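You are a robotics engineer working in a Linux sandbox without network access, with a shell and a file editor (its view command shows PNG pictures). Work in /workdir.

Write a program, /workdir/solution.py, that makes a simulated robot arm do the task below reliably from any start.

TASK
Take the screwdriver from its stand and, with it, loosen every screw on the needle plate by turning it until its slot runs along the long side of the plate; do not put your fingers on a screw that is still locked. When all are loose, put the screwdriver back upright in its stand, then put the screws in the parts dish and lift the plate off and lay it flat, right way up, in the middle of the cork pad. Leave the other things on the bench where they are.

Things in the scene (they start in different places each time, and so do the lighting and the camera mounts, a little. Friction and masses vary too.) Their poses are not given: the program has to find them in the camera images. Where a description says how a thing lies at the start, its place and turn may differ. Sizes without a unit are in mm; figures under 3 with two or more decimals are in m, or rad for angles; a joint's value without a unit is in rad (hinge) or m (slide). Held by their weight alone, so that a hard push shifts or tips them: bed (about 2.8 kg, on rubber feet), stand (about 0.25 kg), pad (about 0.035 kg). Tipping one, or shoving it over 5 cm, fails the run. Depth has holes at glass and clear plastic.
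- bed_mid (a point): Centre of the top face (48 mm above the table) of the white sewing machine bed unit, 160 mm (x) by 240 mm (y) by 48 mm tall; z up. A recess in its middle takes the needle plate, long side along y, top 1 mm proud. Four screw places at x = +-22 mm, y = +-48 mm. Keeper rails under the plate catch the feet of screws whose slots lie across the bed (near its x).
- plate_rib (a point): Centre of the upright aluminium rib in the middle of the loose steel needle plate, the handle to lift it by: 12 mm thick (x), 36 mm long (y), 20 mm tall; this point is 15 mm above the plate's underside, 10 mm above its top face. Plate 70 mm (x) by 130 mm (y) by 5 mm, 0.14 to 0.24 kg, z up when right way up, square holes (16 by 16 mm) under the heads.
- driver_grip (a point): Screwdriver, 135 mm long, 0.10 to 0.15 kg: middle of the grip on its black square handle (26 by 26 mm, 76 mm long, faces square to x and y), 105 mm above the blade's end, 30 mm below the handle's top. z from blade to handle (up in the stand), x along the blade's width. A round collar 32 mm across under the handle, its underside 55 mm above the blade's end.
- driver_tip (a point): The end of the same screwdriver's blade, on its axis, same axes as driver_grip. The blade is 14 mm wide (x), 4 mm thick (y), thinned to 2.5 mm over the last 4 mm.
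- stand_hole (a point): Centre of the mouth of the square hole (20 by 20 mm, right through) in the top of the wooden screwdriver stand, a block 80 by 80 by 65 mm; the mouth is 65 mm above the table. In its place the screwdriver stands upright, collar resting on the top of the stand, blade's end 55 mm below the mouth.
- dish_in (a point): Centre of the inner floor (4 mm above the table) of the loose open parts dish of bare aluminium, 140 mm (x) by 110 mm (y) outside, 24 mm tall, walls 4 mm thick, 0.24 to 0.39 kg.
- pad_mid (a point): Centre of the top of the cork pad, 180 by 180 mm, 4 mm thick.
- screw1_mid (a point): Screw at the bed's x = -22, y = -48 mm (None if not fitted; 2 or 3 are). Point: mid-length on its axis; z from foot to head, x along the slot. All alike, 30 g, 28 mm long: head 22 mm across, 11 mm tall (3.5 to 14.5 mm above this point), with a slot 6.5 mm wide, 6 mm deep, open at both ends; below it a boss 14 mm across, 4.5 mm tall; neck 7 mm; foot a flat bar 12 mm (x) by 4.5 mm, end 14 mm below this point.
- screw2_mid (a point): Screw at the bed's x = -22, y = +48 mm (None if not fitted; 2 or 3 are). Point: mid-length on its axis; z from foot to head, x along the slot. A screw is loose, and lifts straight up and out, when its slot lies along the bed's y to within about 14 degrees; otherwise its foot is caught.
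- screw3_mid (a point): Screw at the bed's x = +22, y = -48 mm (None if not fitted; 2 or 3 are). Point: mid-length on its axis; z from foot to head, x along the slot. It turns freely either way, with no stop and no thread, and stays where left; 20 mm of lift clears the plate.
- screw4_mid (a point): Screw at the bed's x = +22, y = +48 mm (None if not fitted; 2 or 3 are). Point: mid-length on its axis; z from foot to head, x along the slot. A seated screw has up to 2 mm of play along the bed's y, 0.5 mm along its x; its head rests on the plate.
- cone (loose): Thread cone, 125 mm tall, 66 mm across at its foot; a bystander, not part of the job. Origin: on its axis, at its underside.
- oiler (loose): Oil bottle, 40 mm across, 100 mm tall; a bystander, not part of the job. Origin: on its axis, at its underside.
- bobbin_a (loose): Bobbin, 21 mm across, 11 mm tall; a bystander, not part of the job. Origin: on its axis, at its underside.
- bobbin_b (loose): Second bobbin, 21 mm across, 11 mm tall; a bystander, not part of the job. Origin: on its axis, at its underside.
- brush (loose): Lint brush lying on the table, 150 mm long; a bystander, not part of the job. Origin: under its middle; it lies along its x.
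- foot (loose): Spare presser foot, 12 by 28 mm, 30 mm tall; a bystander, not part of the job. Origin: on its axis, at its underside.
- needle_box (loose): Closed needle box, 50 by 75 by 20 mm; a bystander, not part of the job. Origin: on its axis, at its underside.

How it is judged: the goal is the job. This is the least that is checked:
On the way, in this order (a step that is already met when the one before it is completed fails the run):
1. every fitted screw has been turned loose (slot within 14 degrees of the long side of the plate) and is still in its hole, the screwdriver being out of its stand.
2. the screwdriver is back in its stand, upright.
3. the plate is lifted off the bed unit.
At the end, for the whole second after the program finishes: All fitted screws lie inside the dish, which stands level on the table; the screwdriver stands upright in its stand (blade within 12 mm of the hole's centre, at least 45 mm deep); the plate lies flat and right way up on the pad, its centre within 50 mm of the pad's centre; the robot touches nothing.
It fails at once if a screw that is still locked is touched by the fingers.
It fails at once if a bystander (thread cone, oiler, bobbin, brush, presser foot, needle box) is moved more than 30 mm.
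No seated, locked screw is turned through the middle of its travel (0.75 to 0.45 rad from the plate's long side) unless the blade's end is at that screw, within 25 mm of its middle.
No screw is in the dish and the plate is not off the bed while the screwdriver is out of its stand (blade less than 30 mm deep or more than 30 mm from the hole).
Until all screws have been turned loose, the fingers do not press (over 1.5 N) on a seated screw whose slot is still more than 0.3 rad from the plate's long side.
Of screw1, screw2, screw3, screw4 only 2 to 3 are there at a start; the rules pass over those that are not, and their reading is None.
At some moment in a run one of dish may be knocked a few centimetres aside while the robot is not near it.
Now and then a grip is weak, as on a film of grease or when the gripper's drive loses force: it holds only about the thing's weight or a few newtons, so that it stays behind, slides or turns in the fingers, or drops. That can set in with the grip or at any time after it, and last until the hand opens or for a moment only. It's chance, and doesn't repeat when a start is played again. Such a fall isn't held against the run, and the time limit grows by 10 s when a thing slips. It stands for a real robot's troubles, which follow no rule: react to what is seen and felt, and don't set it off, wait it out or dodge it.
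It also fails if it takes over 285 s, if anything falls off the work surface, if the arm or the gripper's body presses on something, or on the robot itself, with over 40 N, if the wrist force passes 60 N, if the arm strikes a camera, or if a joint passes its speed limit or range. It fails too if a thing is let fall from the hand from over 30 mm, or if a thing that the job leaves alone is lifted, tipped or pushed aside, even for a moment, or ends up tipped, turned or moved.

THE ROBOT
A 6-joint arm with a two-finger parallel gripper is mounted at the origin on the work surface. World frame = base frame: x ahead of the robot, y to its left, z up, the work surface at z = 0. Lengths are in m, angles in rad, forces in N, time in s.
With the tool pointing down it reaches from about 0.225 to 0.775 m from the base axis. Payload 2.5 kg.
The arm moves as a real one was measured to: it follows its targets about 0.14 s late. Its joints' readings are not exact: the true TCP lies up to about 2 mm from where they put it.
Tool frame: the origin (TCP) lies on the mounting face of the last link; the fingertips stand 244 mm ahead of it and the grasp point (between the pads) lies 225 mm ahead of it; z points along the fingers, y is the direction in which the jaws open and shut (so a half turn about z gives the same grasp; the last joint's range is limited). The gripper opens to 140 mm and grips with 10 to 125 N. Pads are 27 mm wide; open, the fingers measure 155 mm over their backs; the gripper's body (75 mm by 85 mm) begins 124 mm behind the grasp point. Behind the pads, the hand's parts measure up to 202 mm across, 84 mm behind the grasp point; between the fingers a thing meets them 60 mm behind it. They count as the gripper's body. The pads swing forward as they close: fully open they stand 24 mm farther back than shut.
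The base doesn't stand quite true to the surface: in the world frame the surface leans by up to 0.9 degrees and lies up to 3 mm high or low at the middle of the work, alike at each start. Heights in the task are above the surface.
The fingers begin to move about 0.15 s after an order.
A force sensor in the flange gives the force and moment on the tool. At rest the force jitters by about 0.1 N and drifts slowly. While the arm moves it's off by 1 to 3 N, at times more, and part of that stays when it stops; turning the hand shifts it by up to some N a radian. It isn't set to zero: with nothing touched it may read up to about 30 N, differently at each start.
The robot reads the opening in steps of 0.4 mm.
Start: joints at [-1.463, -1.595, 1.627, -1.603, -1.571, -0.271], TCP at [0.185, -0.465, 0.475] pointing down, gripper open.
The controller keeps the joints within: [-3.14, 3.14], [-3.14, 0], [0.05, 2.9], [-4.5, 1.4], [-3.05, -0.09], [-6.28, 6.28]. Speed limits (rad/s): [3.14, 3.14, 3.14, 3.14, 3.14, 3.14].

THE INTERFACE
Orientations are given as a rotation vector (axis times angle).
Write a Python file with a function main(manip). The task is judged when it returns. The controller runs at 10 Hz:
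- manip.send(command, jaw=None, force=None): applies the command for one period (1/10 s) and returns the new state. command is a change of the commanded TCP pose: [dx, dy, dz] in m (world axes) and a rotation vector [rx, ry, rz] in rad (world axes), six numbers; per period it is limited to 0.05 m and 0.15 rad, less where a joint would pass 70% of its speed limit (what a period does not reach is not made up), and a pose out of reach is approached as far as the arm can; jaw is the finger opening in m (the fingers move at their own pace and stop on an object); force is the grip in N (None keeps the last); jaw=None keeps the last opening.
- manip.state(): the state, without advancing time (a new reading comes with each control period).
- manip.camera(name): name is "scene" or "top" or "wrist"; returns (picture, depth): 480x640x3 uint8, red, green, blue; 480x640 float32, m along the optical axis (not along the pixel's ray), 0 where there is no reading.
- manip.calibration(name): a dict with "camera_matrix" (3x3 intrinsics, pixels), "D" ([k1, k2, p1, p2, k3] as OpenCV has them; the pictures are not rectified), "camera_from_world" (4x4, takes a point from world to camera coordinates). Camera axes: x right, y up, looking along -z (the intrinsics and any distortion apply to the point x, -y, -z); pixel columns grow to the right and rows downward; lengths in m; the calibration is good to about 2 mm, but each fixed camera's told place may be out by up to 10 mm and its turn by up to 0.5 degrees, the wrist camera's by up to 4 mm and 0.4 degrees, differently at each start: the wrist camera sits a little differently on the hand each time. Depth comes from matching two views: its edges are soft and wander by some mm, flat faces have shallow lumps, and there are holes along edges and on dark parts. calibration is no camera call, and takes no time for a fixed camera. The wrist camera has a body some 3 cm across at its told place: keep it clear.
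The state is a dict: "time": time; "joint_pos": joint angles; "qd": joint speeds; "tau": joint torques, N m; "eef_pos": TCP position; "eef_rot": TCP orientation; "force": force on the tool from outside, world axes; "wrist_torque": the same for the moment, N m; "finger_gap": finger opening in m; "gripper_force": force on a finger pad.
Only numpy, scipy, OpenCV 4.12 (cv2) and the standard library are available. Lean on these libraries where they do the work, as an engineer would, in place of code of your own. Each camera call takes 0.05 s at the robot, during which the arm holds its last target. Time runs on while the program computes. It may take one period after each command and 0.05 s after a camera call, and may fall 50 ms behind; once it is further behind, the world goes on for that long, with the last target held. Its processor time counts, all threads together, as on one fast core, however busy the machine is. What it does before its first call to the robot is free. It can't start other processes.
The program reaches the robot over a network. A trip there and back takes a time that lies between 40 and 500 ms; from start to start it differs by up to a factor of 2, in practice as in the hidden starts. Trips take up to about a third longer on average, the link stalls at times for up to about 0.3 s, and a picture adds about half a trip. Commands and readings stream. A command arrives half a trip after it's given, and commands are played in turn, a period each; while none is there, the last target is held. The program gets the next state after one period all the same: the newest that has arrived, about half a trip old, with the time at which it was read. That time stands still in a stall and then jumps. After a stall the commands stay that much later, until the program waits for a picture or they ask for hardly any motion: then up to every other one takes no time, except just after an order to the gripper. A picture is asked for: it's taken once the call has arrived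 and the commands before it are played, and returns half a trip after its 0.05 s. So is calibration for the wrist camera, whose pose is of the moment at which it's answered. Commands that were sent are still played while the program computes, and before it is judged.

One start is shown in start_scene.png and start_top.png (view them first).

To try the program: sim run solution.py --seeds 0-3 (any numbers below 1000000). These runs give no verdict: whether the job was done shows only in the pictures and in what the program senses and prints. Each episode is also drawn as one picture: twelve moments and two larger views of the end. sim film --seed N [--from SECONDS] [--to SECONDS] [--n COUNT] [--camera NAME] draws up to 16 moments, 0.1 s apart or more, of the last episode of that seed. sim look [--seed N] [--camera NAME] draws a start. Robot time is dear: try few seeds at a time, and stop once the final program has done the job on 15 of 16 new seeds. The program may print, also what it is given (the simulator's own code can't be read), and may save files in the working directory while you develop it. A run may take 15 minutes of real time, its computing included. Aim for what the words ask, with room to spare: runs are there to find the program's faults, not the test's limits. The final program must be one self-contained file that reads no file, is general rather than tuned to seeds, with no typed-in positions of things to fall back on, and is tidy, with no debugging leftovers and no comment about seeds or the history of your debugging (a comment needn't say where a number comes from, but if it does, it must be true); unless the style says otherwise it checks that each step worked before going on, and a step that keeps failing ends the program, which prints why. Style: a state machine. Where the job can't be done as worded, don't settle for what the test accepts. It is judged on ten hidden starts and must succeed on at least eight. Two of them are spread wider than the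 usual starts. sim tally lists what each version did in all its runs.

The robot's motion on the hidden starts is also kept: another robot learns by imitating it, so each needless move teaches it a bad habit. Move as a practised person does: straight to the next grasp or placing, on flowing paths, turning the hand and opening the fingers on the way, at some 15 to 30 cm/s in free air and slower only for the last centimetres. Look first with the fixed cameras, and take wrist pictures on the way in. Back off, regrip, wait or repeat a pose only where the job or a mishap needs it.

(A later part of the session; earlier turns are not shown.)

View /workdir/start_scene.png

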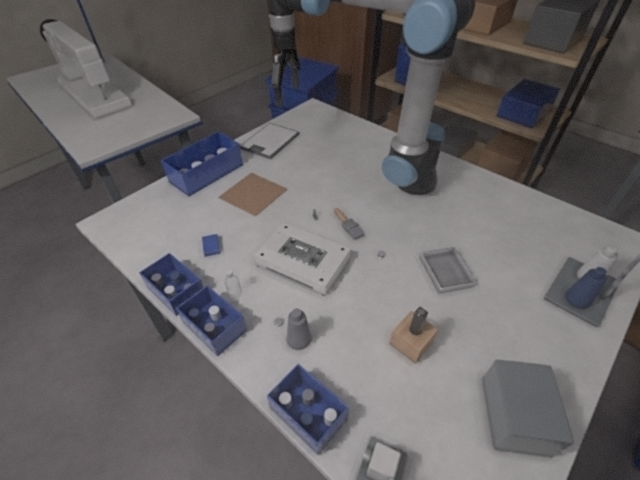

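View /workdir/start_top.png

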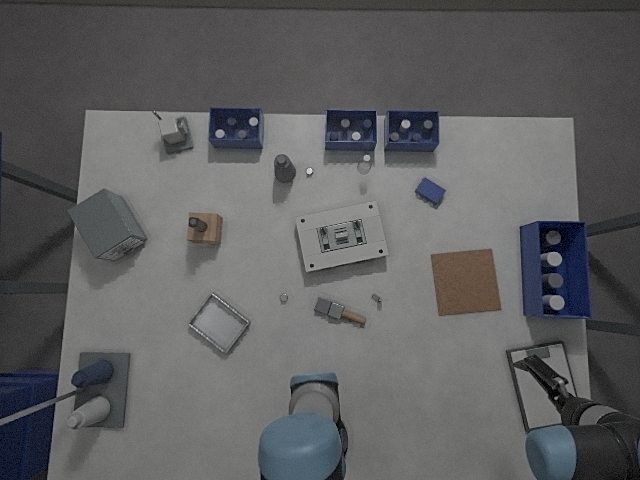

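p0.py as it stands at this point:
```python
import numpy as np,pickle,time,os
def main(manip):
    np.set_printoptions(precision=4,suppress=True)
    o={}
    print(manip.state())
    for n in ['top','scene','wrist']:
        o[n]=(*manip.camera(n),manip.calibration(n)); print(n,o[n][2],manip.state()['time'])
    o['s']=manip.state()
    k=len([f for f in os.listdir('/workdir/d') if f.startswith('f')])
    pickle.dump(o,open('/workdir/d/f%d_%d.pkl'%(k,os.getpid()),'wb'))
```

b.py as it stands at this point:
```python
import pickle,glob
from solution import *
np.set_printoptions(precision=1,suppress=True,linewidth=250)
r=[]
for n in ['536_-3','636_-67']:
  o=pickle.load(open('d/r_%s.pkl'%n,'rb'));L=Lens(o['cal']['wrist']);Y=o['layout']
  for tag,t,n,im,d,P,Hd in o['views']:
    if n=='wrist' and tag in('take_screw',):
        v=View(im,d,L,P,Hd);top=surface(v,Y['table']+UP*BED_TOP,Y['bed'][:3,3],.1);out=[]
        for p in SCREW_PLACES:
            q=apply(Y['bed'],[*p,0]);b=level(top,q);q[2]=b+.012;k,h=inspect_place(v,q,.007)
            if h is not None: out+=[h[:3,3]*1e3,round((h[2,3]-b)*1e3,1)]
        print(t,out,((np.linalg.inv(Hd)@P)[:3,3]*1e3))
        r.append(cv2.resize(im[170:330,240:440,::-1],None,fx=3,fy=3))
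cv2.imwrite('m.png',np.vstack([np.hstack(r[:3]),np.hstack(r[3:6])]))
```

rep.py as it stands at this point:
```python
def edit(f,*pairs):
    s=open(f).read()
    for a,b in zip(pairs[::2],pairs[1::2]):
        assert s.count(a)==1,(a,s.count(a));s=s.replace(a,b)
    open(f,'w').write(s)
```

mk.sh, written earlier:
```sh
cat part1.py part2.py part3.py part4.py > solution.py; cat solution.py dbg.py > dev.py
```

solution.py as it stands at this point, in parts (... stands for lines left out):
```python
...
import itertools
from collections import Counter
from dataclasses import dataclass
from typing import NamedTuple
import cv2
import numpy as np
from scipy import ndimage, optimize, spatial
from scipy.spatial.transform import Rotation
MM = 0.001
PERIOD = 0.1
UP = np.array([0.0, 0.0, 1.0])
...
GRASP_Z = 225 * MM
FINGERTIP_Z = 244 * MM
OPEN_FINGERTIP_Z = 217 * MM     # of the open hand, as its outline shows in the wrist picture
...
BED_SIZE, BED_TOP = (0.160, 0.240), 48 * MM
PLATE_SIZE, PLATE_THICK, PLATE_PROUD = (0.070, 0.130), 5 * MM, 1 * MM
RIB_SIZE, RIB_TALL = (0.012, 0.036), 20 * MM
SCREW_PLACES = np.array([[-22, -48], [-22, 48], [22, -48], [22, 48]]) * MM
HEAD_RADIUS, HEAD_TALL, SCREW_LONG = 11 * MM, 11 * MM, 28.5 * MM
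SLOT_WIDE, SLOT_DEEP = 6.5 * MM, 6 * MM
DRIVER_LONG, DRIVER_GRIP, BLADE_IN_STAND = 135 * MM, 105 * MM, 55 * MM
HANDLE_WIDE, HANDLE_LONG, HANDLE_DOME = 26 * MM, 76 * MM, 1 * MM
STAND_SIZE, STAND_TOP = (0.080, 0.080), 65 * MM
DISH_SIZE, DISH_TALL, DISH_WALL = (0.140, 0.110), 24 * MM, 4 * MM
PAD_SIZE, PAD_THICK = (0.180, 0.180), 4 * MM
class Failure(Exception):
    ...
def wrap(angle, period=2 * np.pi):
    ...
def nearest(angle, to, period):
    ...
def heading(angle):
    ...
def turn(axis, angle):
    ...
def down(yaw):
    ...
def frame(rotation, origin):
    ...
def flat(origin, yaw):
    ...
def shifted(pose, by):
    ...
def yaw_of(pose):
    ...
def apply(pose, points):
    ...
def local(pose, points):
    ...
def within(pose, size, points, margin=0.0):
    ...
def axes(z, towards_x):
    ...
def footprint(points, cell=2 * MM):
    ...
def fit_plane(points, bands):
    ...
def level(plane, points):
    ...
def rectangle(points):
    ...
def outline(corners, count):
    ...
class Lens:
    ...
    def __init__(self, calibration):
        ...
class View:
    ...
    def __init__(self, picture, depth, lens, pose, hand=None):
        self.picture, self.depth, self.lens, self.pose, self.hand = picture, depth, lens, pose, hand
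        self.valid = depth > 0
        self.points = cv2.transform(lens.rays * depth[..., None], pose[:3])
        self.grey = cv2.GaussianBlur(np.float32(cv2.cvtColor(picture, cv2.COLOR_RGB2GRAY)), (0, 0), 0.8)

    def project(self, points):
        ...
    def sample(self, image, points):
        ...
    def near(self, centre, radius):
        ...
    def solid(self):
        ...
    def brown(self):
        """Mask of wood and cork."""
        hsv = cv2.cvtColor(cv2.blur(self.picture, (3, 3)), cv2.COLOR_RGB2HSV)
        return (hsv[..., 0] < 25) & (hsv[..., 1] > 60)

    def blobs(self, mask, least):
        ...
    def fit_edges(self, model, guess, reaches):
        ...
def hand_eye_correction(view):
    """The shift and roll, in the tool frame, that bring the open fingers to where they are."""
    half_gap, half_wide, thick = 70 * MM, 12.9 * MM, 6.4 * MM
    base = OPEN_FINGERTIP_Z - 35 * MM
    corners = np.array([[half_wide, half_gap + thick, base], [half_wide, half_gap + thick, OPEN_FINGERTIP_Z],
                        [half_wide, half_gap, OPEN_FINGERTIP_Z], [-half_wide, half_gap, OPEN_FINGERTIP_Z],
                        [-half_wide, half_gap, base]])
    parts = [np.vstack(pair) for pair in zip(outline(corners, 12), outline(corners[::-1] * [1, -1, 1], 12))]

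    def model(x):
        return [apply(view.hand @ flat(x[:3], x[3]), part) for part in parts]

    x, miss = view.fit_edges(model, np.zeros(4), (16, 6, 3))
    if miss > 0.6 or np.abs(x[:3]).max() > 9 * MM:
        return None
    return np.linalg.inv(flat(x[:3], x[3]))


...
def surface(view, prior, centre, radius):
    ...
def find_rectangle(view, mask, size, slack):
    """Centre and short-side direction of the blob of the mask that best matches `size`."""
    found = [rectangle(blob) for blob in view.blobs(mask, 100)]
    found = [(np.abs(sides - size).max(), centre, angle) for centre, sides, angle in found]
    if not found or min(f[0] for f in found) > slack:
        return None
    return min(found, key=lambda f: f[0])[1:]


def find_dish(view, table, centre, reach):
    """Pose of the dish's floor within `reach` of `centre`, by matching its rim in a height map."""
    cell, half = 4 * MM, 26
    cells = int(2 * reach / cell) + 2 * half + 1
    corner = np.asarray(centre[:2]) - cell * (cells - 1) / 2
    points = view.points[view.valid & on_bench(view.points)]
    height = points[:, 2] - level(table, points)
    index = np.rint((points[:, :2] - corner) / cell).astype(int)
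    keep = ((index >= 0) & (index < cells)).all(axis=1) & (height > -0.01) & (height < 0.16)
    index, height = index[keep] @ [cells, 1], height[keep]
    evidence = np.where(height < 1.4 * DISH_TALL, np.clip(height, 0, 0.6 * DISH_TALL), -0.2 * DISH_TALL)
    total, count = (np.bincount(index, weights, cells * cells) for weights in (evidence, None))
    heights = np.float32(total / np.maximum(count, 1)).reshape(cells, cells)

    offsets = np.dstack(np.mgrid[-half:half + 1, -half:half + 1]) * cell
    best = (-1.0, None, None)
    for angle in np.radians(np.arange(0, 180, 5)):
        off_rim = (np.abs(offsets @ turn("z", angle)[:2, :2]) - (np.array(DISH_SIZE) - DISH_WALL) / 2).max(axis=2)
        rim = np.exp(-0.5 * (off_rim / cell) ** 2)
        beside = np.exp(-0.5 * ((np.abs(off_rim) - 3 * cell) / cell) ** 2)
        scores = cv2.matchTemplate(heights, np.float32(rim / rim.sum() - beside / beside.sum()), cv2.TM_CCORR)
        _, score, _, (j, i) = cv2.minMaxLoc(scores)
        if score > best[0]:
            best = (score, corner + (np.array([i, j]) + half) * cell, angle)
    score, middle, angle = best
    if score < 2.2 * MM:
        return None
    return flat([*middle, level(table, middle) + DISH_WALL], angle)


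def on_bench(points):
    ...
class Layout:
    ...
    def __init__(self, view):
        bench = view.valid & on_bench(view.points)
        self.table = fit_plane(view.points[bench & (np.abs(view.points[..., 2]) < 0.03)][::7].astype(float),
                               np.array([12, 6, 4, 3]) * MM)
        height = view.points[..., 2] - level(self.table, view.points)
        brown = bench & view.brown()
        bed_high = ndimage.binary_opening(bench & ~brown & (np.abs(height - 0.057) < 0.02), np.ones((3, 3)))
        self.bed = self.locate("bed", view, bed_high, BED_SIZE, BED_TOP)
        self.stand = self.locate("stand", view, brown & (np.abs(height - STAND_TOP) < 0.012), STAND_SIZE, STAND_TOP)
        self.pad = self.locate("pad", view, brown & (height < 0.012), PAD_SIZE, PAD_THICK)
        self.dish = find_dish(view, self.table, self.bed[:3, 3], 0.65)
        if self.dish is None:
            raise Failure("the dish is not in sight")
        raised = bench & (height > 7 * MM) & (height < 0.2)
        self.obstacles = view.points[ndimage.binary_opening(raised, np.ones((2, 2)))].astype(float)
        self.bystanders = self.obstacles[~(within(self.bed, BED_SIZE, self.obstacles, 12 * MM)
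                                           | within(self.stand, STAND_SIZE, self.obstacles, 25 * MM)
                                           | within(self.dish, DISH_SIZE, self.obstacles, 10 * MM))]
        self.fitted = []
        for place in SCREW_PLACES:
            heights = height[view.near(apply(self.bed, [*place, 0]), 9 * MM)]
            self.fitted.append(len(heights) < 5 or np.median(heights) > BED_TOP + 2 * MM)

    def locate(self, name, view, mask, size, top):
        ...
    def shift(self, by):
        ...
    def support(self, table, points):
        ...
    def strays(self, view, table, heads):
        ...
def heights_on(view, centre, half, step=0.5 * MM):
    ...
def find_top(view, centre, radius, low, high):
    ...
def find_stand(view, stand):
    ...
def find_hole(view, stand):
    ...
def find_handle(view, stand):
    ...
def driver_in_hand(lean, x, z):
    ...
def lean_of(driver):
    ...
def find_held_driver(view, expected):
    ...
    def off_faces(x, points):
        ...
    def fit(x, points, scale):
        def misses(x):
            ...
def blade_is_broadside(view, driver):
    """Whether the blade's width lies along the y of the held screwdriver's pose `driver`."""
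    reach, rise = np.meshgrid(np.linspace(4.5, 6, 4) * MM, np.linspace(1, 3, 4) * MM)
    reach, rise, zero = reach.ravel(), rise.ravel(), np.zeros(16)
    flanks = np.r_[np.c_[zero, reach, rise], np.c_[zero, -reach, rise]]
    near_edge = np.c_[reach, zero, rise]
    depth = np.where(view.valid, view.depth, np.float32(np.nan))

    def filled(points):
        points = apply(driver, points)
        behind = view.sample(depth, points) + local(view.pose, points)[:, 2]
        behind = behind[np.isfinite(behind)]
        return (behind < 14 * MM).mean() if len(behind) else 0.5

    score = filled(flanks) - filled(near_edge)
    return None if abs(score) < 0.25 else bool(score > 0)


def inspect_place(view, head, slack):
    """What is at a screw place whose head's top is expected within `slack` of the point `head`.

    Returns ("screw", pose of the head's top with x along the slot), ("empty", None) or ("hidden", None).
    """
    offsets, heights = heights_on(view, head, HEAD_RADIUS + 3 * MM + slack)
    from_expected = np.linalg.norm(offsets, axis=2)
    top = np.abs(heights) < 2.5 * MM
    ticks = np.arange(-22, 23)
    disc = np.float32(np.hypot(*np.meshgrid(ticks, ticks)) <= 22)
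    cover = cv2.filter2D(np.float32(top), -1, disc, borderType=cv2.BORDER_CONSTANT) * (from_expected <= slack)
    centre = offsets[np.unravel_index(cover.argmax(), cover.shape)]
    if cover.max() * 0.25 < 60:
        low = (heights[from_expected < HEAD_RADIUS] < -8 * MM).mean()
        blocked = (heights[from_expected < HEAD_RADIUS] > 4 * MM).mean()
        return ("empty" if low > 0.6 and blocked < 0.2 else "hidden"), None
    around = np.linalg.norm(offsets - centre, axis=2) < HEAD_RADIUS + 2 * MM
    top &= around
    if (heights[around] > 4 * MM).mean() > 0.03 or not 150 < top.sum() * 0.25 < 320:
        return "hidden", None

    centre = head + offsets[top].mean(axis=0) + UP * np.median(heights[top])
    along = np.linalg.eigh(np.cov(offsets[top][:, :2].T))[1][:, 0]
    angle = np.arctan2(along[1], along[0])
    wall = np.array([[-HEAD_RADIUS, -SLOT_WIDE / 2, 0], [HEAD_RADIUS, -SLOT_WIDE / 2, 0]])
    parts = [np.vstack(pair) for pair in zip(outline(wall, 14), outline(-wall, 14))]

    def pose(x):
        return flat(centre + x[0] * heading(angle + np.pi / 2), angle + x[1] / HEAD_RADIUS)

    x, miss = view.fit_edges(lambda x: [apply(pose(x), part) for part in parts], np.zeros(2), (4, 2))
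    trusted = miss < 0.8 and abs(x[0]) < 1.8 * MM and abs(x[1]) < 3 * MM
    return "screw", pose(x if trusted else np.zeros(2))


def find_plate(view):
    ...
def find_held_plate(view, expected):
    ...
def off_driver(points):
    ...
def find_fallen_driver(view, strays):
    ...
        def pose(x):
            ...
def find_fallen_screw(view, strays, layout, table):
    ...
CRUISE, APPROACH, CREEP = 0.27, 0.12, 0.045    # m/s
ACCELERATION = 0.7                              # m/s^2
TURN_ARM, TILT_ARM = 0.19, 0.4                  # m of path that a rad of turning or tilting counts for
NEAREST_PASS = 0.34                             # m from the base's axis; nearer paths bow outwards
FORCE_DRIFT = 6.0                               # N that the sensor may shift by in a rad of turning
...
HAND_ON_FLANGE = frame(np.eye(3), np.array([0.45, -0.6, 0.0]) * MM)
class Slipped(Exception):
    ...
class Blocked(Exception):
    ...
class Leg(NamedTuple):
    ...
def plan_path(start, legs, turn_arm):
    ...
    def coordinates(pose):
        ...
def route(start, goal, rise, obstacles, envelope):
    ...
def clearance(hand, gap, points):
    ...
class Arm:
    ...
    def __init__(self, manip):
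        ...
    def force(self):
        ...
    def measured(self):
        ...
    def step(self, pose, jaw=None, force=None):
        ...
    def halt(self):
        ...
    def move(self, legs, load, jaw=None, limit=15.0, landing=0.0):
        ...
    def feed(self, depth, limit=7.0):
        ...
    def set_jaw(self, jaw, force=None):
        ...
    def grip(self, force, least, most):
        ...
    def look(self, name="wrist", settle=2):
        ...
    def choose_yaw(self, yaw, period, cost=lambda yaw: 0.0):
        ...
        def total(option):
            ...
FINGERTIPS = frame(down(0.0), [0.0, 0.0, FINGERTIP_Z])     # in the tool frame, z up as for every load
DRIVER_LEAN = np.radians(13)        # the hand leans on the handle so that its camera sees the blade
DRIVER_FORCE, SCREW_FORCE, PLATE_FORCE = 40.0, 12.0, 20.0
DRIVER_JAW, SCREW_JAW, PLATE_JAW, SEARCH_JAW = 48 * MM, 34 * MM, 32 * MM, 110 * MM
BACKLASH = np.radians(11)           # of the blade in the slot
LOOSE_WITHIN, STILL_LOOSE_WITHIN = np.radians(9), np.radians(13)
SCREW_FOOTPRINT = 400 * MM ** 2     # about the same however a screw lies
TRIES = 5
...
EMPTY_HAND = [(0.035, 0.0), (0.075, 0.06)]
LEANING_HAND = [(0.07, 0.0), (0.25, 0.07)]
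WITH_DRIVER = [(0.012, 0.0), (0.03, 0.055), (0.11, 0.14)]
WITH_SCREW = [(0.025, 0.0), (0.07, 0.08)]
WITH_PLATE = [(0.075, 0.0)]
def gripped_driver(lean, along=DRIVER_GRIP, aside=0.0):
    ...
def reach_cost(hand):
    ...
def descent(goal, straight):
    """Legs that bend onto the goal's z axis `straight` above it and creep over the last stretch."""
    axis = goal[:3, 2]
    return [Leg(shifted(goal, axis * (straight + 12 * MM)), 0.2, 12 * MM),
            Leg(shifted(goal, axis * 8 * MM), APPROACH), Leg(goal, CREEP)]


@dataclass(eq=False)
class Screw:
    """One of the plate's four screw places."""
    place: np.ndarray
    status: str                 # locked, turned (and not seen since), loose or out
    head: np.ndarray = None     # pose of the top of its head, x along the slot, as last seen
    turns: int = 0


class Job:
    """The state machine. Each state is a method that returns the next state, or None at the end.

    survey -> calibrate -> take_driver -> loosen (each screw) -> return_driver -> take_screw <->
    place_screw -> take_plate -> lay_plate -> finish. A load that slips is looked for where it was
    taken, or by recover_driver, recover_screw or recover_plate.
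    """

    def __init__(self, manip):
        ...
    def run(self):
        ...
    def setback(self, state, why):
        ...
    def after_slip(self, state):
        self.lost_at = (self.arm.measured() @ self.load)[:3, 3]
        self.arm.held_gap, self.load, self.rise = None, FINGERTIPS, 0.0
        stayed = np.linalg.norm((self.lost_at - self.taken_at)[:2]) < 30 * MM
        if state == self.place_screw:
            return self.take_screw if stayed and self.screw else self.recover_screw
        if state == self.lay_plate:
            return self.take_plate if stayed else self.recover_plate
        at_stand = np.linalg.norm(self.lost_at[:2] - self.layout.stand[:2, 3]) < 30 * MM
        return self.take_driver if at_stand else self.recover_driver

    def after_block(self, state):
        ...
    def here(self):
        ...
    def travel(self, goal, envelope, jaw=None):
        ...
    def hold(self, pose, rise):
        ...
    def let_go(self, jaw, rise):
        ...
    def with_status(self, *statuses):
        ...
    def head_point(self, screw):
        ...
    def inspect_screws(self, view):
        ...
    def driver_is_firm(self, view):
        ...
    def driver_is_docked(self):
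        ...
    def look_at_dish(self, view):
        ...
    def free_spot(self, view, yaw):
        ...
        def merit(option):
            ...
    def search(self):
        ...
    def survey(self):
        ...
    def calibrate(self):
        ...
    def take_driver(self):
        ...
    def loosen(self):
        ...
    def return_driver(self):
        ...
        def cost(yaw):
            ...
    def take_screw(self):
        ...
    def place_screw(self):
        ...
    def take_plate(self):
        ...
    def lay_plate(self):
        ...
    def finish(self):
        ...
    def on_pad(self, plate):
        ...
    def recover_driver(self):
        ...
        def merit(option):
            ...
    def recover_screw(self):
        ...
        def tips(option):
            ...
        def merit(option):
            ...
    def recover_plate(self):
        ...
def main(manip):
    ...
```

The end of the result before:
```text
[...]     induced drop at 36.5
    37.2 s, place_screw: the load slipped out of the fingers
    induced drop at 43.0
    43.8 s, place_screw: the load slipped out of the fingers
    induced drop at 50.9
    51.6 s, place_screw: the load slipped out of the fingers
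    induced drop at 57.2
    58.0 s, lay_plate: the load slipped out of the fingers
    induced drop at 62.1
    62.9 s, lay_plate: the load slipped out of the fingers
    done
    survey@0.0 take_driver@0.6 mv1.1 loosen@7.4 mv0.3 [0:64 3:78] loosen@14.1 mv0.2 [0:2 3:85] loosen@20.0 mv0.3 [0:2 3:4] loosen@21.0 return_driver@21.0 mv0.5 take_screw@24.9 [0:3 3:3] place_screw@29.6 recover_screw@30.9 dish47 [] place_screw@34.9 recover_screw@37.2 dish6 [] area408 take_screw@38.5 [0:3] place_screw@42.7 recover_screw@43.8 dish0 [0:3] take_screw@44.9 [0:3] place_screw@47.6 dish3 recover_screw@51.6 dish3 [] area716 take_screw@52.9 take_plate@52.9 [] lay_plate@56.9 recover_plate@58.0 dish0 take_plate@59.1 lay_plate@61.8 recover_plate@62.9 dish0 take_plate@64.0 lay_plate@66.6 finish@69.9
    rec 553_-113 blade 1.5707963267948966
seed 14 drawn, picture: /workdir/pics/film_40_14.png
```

```bash
cd /workdir; wc -l *.py; cat > p0.py <<E
import pickle,numpy as np
def main(manip):
    o={}
    for n in ['top','wrist']: o[n]=(*manip.camera(n),manip.calibration(n))
    o['s']=manip.state()
    pickle.dump(o,open('/workdir/d/g%d.pkl'%(o['top'][2]['camera_from_world'][1,3]*-1e6),'wb'))
E
sim run p0.py --seeds 13 >/dev/null; cat > b.py <<'E'
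import pickle,glob
from solution import *
o=pickle.load(open(glob.glob('d/g*')[0],'rb'));im,d,c=o['top'];L=Lens(c);v=View(im,d,L,L.told_pose)
z=cv2.applyColorMap(np.clip(v.points[...,2]/.1*255,0,255).astype('u1'),cv2.COLORMAP_TURBO)
b=cv2.cvtColor(v.brown().astype('u1')*255,8)
cv2.imwrite('m.png',cv2.resize(np.hstack([x[120:380,100:400] for x in(im[...,::-1],z,b)]),None,fx=2,fy=2))
E
python3 b.py
```

View /workdir/m.png

```text
    20 a.py
    15 b.py
    51 base.py
    47 dbg.py
  1441 dev.py
    14 h.py
     8 lg.py
     4 m.py
    10 p0.py
    67 p1.py
    16 p1b.py
    79 p2.py
    28 p2b.py
   239 part1.py
   362 part2.py
   228 part3.py
   565 part4.py
     5 rep.py
  1394 solution.py
  1456 t.py
     8 vw.py
  6057 total
```

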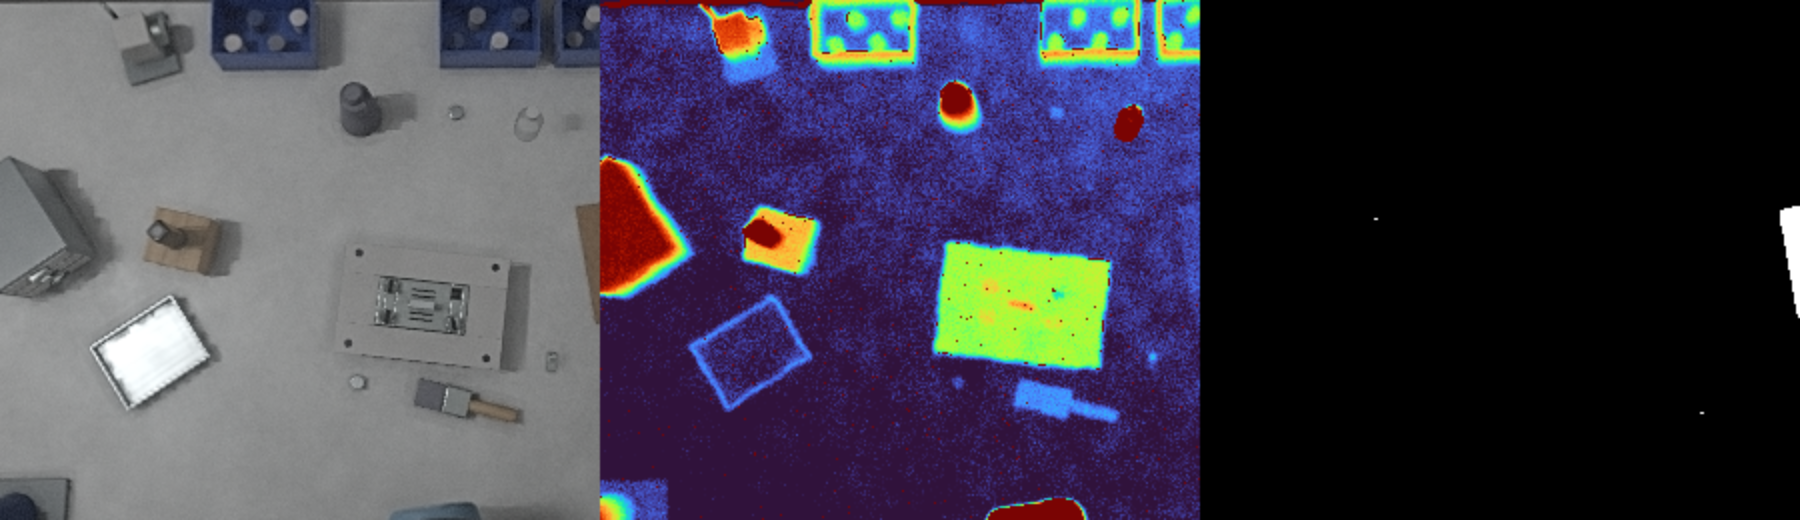

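```bash
cd /workdir; sim run p0.py --seeds 100-139 | tail -1; python3 - <<'E'
from rep import edit
edit('part1.py','''        """Mask of wood and cork."""
        hsv = cv2.cvtColor(cv2.blur(self.picture, (3, 3)), cv2.COLOR_RGB2HSV)
        return (hsv[..., 0] < 25) & (hsv[..., 1] > 60)''','''        """Mask of wood and cork: what is warmer in colour than the grey bench."""
        red, _, blue = cv2.split(cv2.blur(np.float32(self.picture), (3, 3)))
        warmth = (red - blue) / (red + blue + 10)
        return warmth > np.median(warmth[120:400:8, 120:520:8].clip(-0.1, 0.1)) + 0.06''')
E
sh mk.sh; cat > b.py <<'E'
import pickle,glob
exec(open('solution.py').read().replace('    if score < 2.2','    S.append(round(score*1e3,1))\n    if score < 2.2').replace('    if miss > 0.6','    S.append((round(miss,2),x*1e3))\n    if miss > 0.6').replace('    return min(found, key','    S.append(round(min(f[0] for f in found)*1e3))\n    return min(found, key').replace('            self.fitted.append','            S.append(round((np.median(heights)-BED_TOP)*1e3))\n            self.fitted.append'))
np.set_printoptions(precision=1,suppress=True,linewidth=250,legacy='1.25')
r=[]
for f in sorted(glob.glob('d/g*')):
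    S=[]
    o=pickle.load(open(f,'rb'));im,d,c=o['top'];L=Lens(c);v=View(im,d,L,L.told_pose)
    try: Y=Layout(v)
    except Failure as e: print(f,e);continue
    I=cv2.blur(np.float32(im),(3,3));w=(I[...,0]-I[...,2])/(I[...,0]+I[...,2]+10);w0=np.median(w[120:400:8,120:520:8])
    ws=[np.median(w[v.near(p[:3,3],.035)&(abs(v.points[...,2]-p[2,3])<.01)])-w0 for p in(Y.stand,Y.pad,shifted(Y.bed,Y.bed[:3,1]*.1))]
    I=im[...,::-1].copy()
    for P,sz in((Y.bed,BED_SIZE),(Y.stand,STAND_SIZE),(Y.pad,PAD_SIZE),(Y.dish,DISH_SIZE)):
        cv2.polylines(I,[v.project(apply(P,np.array([[1,1,0],[1,-1,0],[-1,-1,0],[-1,1,0]])*[*sz,0]/2)).round().astype('i4')],True,(0,0,255))
    r.append(I[140:370,140:520])
    k=v.near(Y.dish[:3,3],.1);v.valid=v.valid&~k;find_dish(v,Y.table,Y.bed[:3,3],.65)
    im,d,c=o['wrist'];s=o['s'];L=Lens(c);hand_eye_correction(View(im,d,L,L.told_pose,frame(Rotation.from_rotvec(s['eef_rot']).as_matrix(),s['eef_pos'])))
    print(S,np.array(ws)*100,round(w0,2))
cv2.imwrite('m.png',np.vstack([np.hstack(r[i:i+5]) for i in range(0,40,5)]))
E
python3 b.py
```

View /workdir/m.png

```text
40 run
[3, 1, 5, 6.4, 9, 7, 9, -10, 3.1, (0.25, array([2.9, 1.9, 0.2, 1.6]))] [15.3 18.6 -1.1] 0.02
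[2, 2, 5, 6.3, -10, 9, 10, 8, 3.7, (0.19, array([-1.9,  1.2,  2.4,  5.7]))] [13.7 15.6 -1.4] 0.01
[4, 5, 6, 6.1, 8, 8, -5, 10, 3.2, (0.22, array([1.1, 0.2, 4.4, 1.7]))] [13.3 19.4 -0.6] 0.01
[2, 5, 4, 6.0, 9, -8, -4, 7, 3.1, (0.32, array([ 1.1, -1. ,  1.2, -4. ]))] [15.1 19.7 -0.7] 0.02
[3, 3, 5, 6.5, -7, -11, 8, 10, 3.1, (0.2, array([-0.7,  1.9, -0.2,  2.4]))] [11.4 16.6 -0.1] 0.01
[3, 4, 3, 6.1, 8, 7, -8, -1, 2.9, (0.13, array([-1.8,  0.6,  2.3, -1. ]))] [15.2 18.9  0.1] 0.01
[3, 4, 6, 6.8, -9, 9, 10, -12, 3.8, (0.25, array([-2.6,  2.3,  0.2, -0.1]))] [14.4 20.8  0.2] 0.02
[2, 2, 5, 7.0, -10, -9, 8, 8, 3.2, (0.19, array([-0.6, -0.7,  1.5,  5.4]))] [12.8 18.  -0.2] 0.02
[2, 4, 3, 6.7, -8, 8, 9, 10, 3.8, (0.23, array([ 2. ,  2.4, -0.1,  2.5]))] [15.8 19.9 -0.4] 0.01
[2, 2, 4, 6.3, 9, 9, -11, 9, 3.7, (0.4, array([-2.8,  0.8, -1.4, -7.9]))] [14.3 18.5 -0. ] 0.02
[3, 5, 4, 6.2, 9, -10, 9, -7, 3.3, (0.25, array([ 2.6, -1.6,  0.6,  4.6]))] [10.7 16.7  0.9] 0.01
[2, 3, 5, 6.5, 9, 7, -4, 7, 3.3, (0.23, array([-1.3, -0.4,  0.4, -0.4]))] [15.7 19.9  0.6] 0.01
[1, 1, 4, 6.3, 8, -9, 9, 8, 3.4, (0.23, array([-2.7, -0.4, -1. , -0.6]))] [15.6 20.2  0.4] 0.0
[2, 5, 4, 5.7, -7, 7, 8, 7, 3.4, (0.23, array([-0.6,  1.3,  1.7, -7.2]))] [15.7 18.5 -0.3] 0.01
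[1, 6, 5, 6.8, 10, 8, -10, -9, 3.3, (0.23, array([ 0.3,  4.3, -0.7,  3.8]))] [15.3 20.3 -0.8] 0.01
[1, 3, 7, 6.2, -8, -8, 11, 10, 3.7, (0.25, array([-0.2,  2.9, -0.8, -3.6]))] [15.7 19.7 -0.6] 0.01
[0, 4, 6, 6.7, 10, -9, 9, -9, 3.6, (0.19, array([ 0.4, -2.8,  2.2,  1.2]))] [13.3 21.   0.7] 0.01
[2, 6, 7, 5.8, -8, 9, 7, 9, 3.6, (0.28, array([-3. ,  0.6, -1.7,  0.4]))] [17.6 17.5  0.7] -0.0
[1, 3, 3, 6.7, 9, 8, -9, 7, 3.4, (0.2, array([-5. ,  1.4, -2. ,  2.9]))] [17.  18.   0.7] -0.0
[2, 4, 4, 5.7, 9, 9, -7, 7, 3.4, (0.23, array([ 1.1, -2.1,  2.1,  5.5]))] [12.8 16.6 -1.4] 0.02
[3, 2, 3, 6.3, 10, 11, -6, 8, 3.1, (0.18, array([-3.3,  0.3, -0.4,  5.8]))] [11.3 16.3 -1.1] 0.02
[2, 3, 3, 6.8, 10, -9, 9, 9, 3.8, (0.32, array([ 0.6, -4.5, -0.1, -3.3]))] [12.  17.2 -0.7] 0.01
[3, 3, 6, 6.5, 8, -6, 7, -6, 3.3, (0.28, array([-0.6,  0.6, -1.6, -0.2]))] [12.7 18.9 -0.8] 0.01
[2, 8, 5, 6.0, 8, -8, 9, 10, 3.6, (0.27, array([-0.1, -1.6,  0.7,  1.6]))] [15.5 19.1 -0.7] 0.01
[2, 4, 5, 6.2, -8, 9, -11, 9, 3.6, (0.2, array([-1.3,  0.1, -1.5, -3.8]))] [13.4 18.3 -1. ] 0.01
[3, 6, 5, 6.3, 9, 8, -9, 10, 3.6, (0.25, array([-1.8, -0.8,  3.7, -1.5]))] [13.5 18.  -1.3] 0.01
[2, 6, 4, 6.8, 6, 9, -11, 11, 4.3, (0.27, array([-0.7,  3. , -1.9,  3.4]))] [11.4 18.2  0.5] -0.0
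[0, 1, 7, 6.2, 9, -8, 11, -8, 3.2, (0.21, array([ 0. ,  4. , -0.6, -6.3]))] [17.8 20.8  0.1] 0.0
[4, 3, 4, 6.1, -10, 7, 8, 7, 3.0, (0.22, array([ 1.6,  3. , -1.5, -3.2]))] [12.9 18.5  1.7] 0.0
[1, 4, 4, 5.9, 7, 8, -9, 7, 3.3, (0.36, array([-2.7, -1.4,  1.1, -2.6]))] [13.8 18.4 -0.3] 0.01
[1, 2, 4, 6.0, 11, 9, 8, -11, 3.2, (0.21, array([-2.7,  0. , -1.6,  3. ]))] [12.8 17.8 -1. ] 0.02
[2, 1, 6, 6.2, -12, 8, 8, 10, 3.7, (0.22, array([-1.8,  1. , -0.6, -6.9]))] [14.9 18.2 -1.1] 0.01
[3, 3, 3, 6.1, -11, 7, 12, 10, 3.3, (0.16, array([0.9, 1. , 3.3, 2.6]))] [15.5 18.2  0.2] 0.0
[3, 1, 2, 6.6, -10, 9, 9, 8, 3.4, (0.2, array([ 0.7,  0.3,  3.4, -0.8]))] [13.8 16.4  1.7] 0.01
[3, 2, 4, 5.9, -11, 9, 9, -12, 3.4, (0.23, array([ 2.7,  1.3, -0.6,  2.5]))] [12.1 17.8 -0.9] 0.01
[2, 6, 5, 6.5, 8, 9, 9, -5, 3.6, (0.16, array([-1.8, -0.9,  2.1, -1.3]))] [15.8 18.1  0.4] 0.0
[5, 2, 5, 5.6, 10, -8, 10, -10, 3.2, (0.24, array([-2.5,  4.2,  0.5, -3.5]))] [12.1 18.  -2. ] 0.02
[4, 6, 4, 6.6, 7, -7, -6, 8, 3.1, (0.22, array([-2.9,  0.9,  1.6, -4. ]))] [16.  18.9 -0.1] -0.0
[1, 0, 5, 6.2, 10, 9, 7, -10, 3.4, (0.16, array([-3.6,  0.1,  2.4,  2.4]))] [14.6 18.  -2. ] 0.01
[1, 1, 4, 6.3, -7, -9, 9, 10, 4.0, (0.22, array([-0.7,  1.9, -1.2,  0.1]))] [11.4 17.2 -1.2] 0.03
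[4, 1, 5, 6.5, -10, 8, 8, 8, 3.8, (0.18, array([ 1.9,  0.4, -1.2,  1.8]))] [12.2 19.  -0. ] 0.01
```

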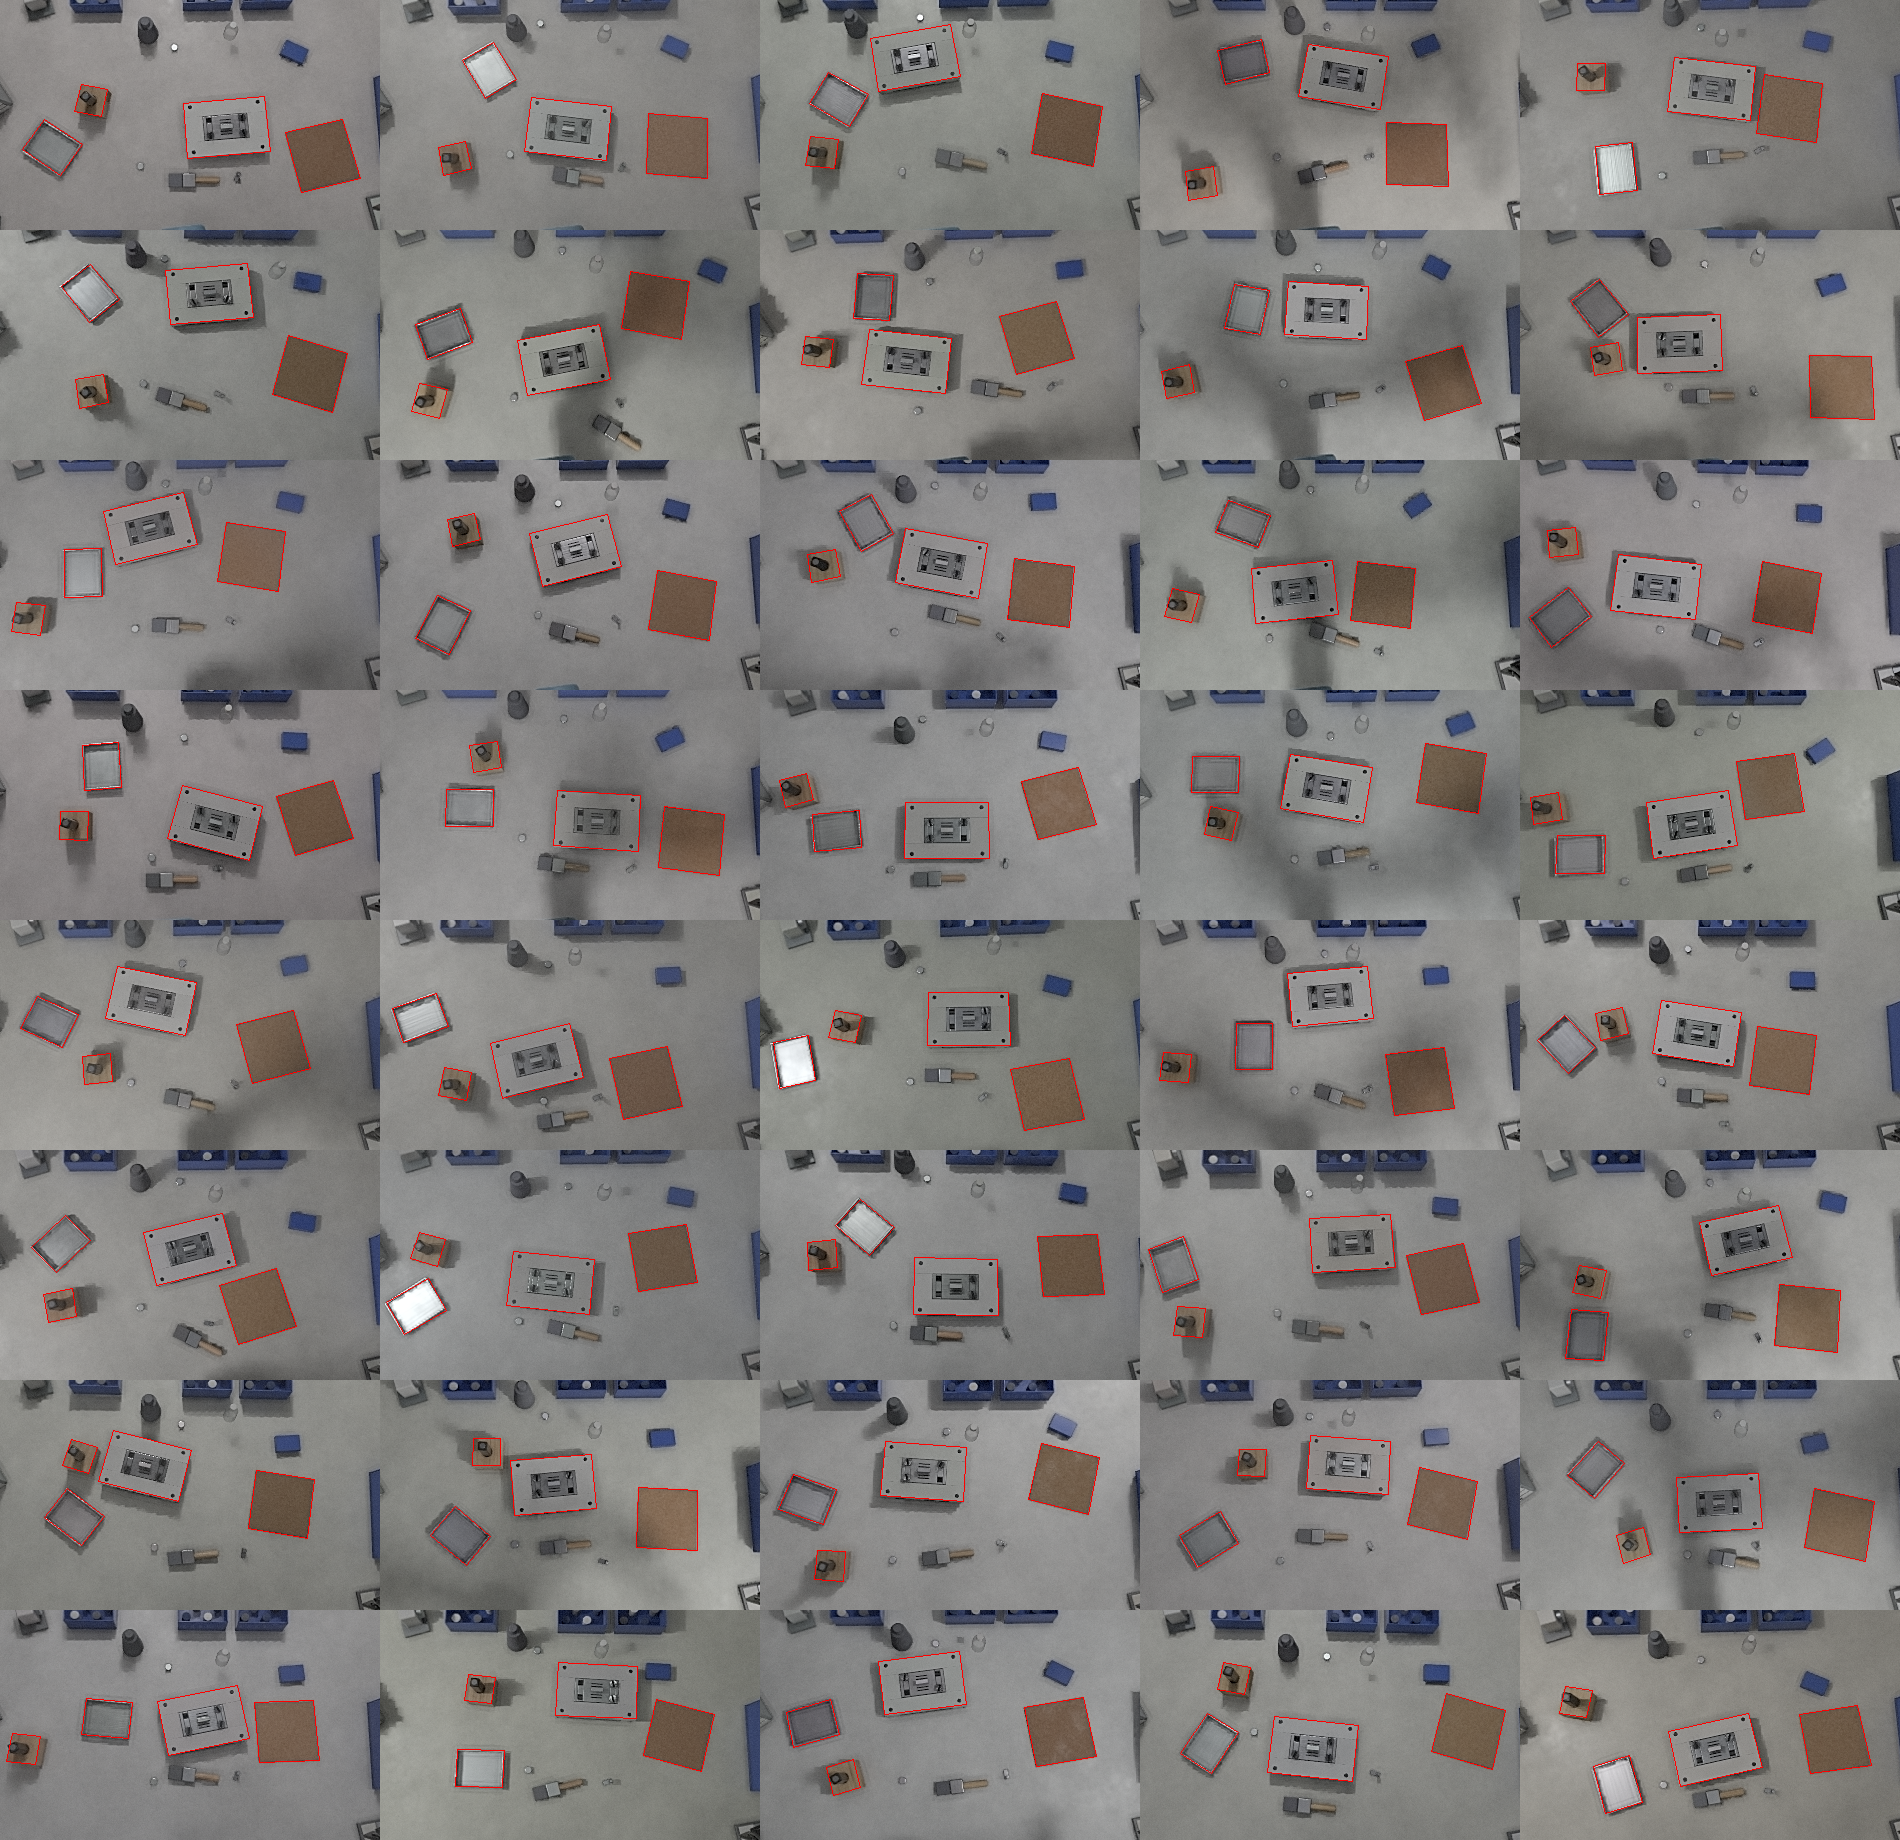

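```bash
cd /workdir; python3 - <<'E'
from rep import edit
edit('part1.py','''        self.picture, self.depth, self.lens''','''        depth = np.where(depth > 0, depth, cv2.medianBlur(depth, 5))
        self.picture, self.depth, self.lens''')
E
sh mk.sh; cat > b.py <<'E'
import pickle,glob
src=open('solution.py').read().replace('    if score < 2.2','    S["dish"].append(score*1e3)\n    if score < 2.2').replace('    trusted =','    S["scr"].append([top.sum()/4,np.isnan(heights[around]).mean(),miss,abs(x[0])*1e3,abs(x[1])*1e3])\n    trusted =').replace('    return None if abs(score)','    S["blade"].append(score)\n    return None if abs(score)').replace('        return "hidden", None','        S["hid"].append([(heights[around] > 4 * MM).mean(),top.sum()/4])\n        return "hidden", None')
exec(src)
from collections import defaultdict
S=defaultdict(list)
np.set_printoptions(precision=2,suppress=True,linewidth=250,legacy='1.25')
for f in sorted(glob.glob('d/r_*')):
  o=pickle.load(open(f,'rb'));L=Lens(o['cal']['wrist']);Y=o['layout']
  for tag,t,n,im,d,P,Hd in o['views']:
    if n!='wrist':continue
    v=View(im,d,L,P,Hd)
    if tag in('take_screw','loosen'):
        top=surface(v,Y['table']+UP*BED_TOP,Y['bed'][:3,3],.1)
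        for p in SCREW_PLACES:
            q=apply(Y['bed'],[*p,0]);b=level(top,q);q[2]=b+.012;k,h=inspect_place(v,q,.007)
    if tag=='place_screw': find_dish(v,surface(v,Y['table'],Y['dish'][:3,3],.22),Y['dish'][:3,3],.09)
    if tag=='take_driver':
        g=find_held_driver(v,gripped_driver(DRIVER_LEAN))
        if g is not None: blade_is_broadside(v,v.hand@g)
print(np.sort(S['dish']));print(np.sort(S['blade']));print(np.percentile(S['scr'],[0,2,50,95,99,100],axis=0));print(np.array([h for h in S['hid'] if h[0]<.05]))
E
python3 b.py
```

```text
[3.83 4.04 4.57 4.86 5.04 5.41 5.51 5.58 5.59 5.73 5.84 5.87 5.89 5.89 5.91 5.92 5.94 6.   6.04 6.06 6.07 6.07 6.08 6.1  6.1  6.1  6.11 6.14 6.18 6.21 6.21 6.3  6.32 6.34 6.41 6.54]
[-1.   -1.   -1.   -0.5   0.    0.    0.    0.    0.    0.    0.    0.    0.    0.    0.    0.    0.    0.    0.    0.    0.    0.    0.    0.    0.    0.    0.    0.    0.88  0.97  1.    1.    1.    1.    1.    1.    1.    1.    1.    1.    1.
  1.    1.    1.    1.    1.    1.  ]
[[171.75   0.     0.02   0.     0.  ]
 [175.35   0.     0.04   0.01   0.04]
 [207.5    0.     0.36   0.48   0.66]
 [231.5    0.04   0.6    1.53   1.81]
 [240.79   0.06   0.7    1.7    2.14]
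 [250.75   0.14   0.74   2.13   2.74]]
[[  0.04 239.  ]]
```

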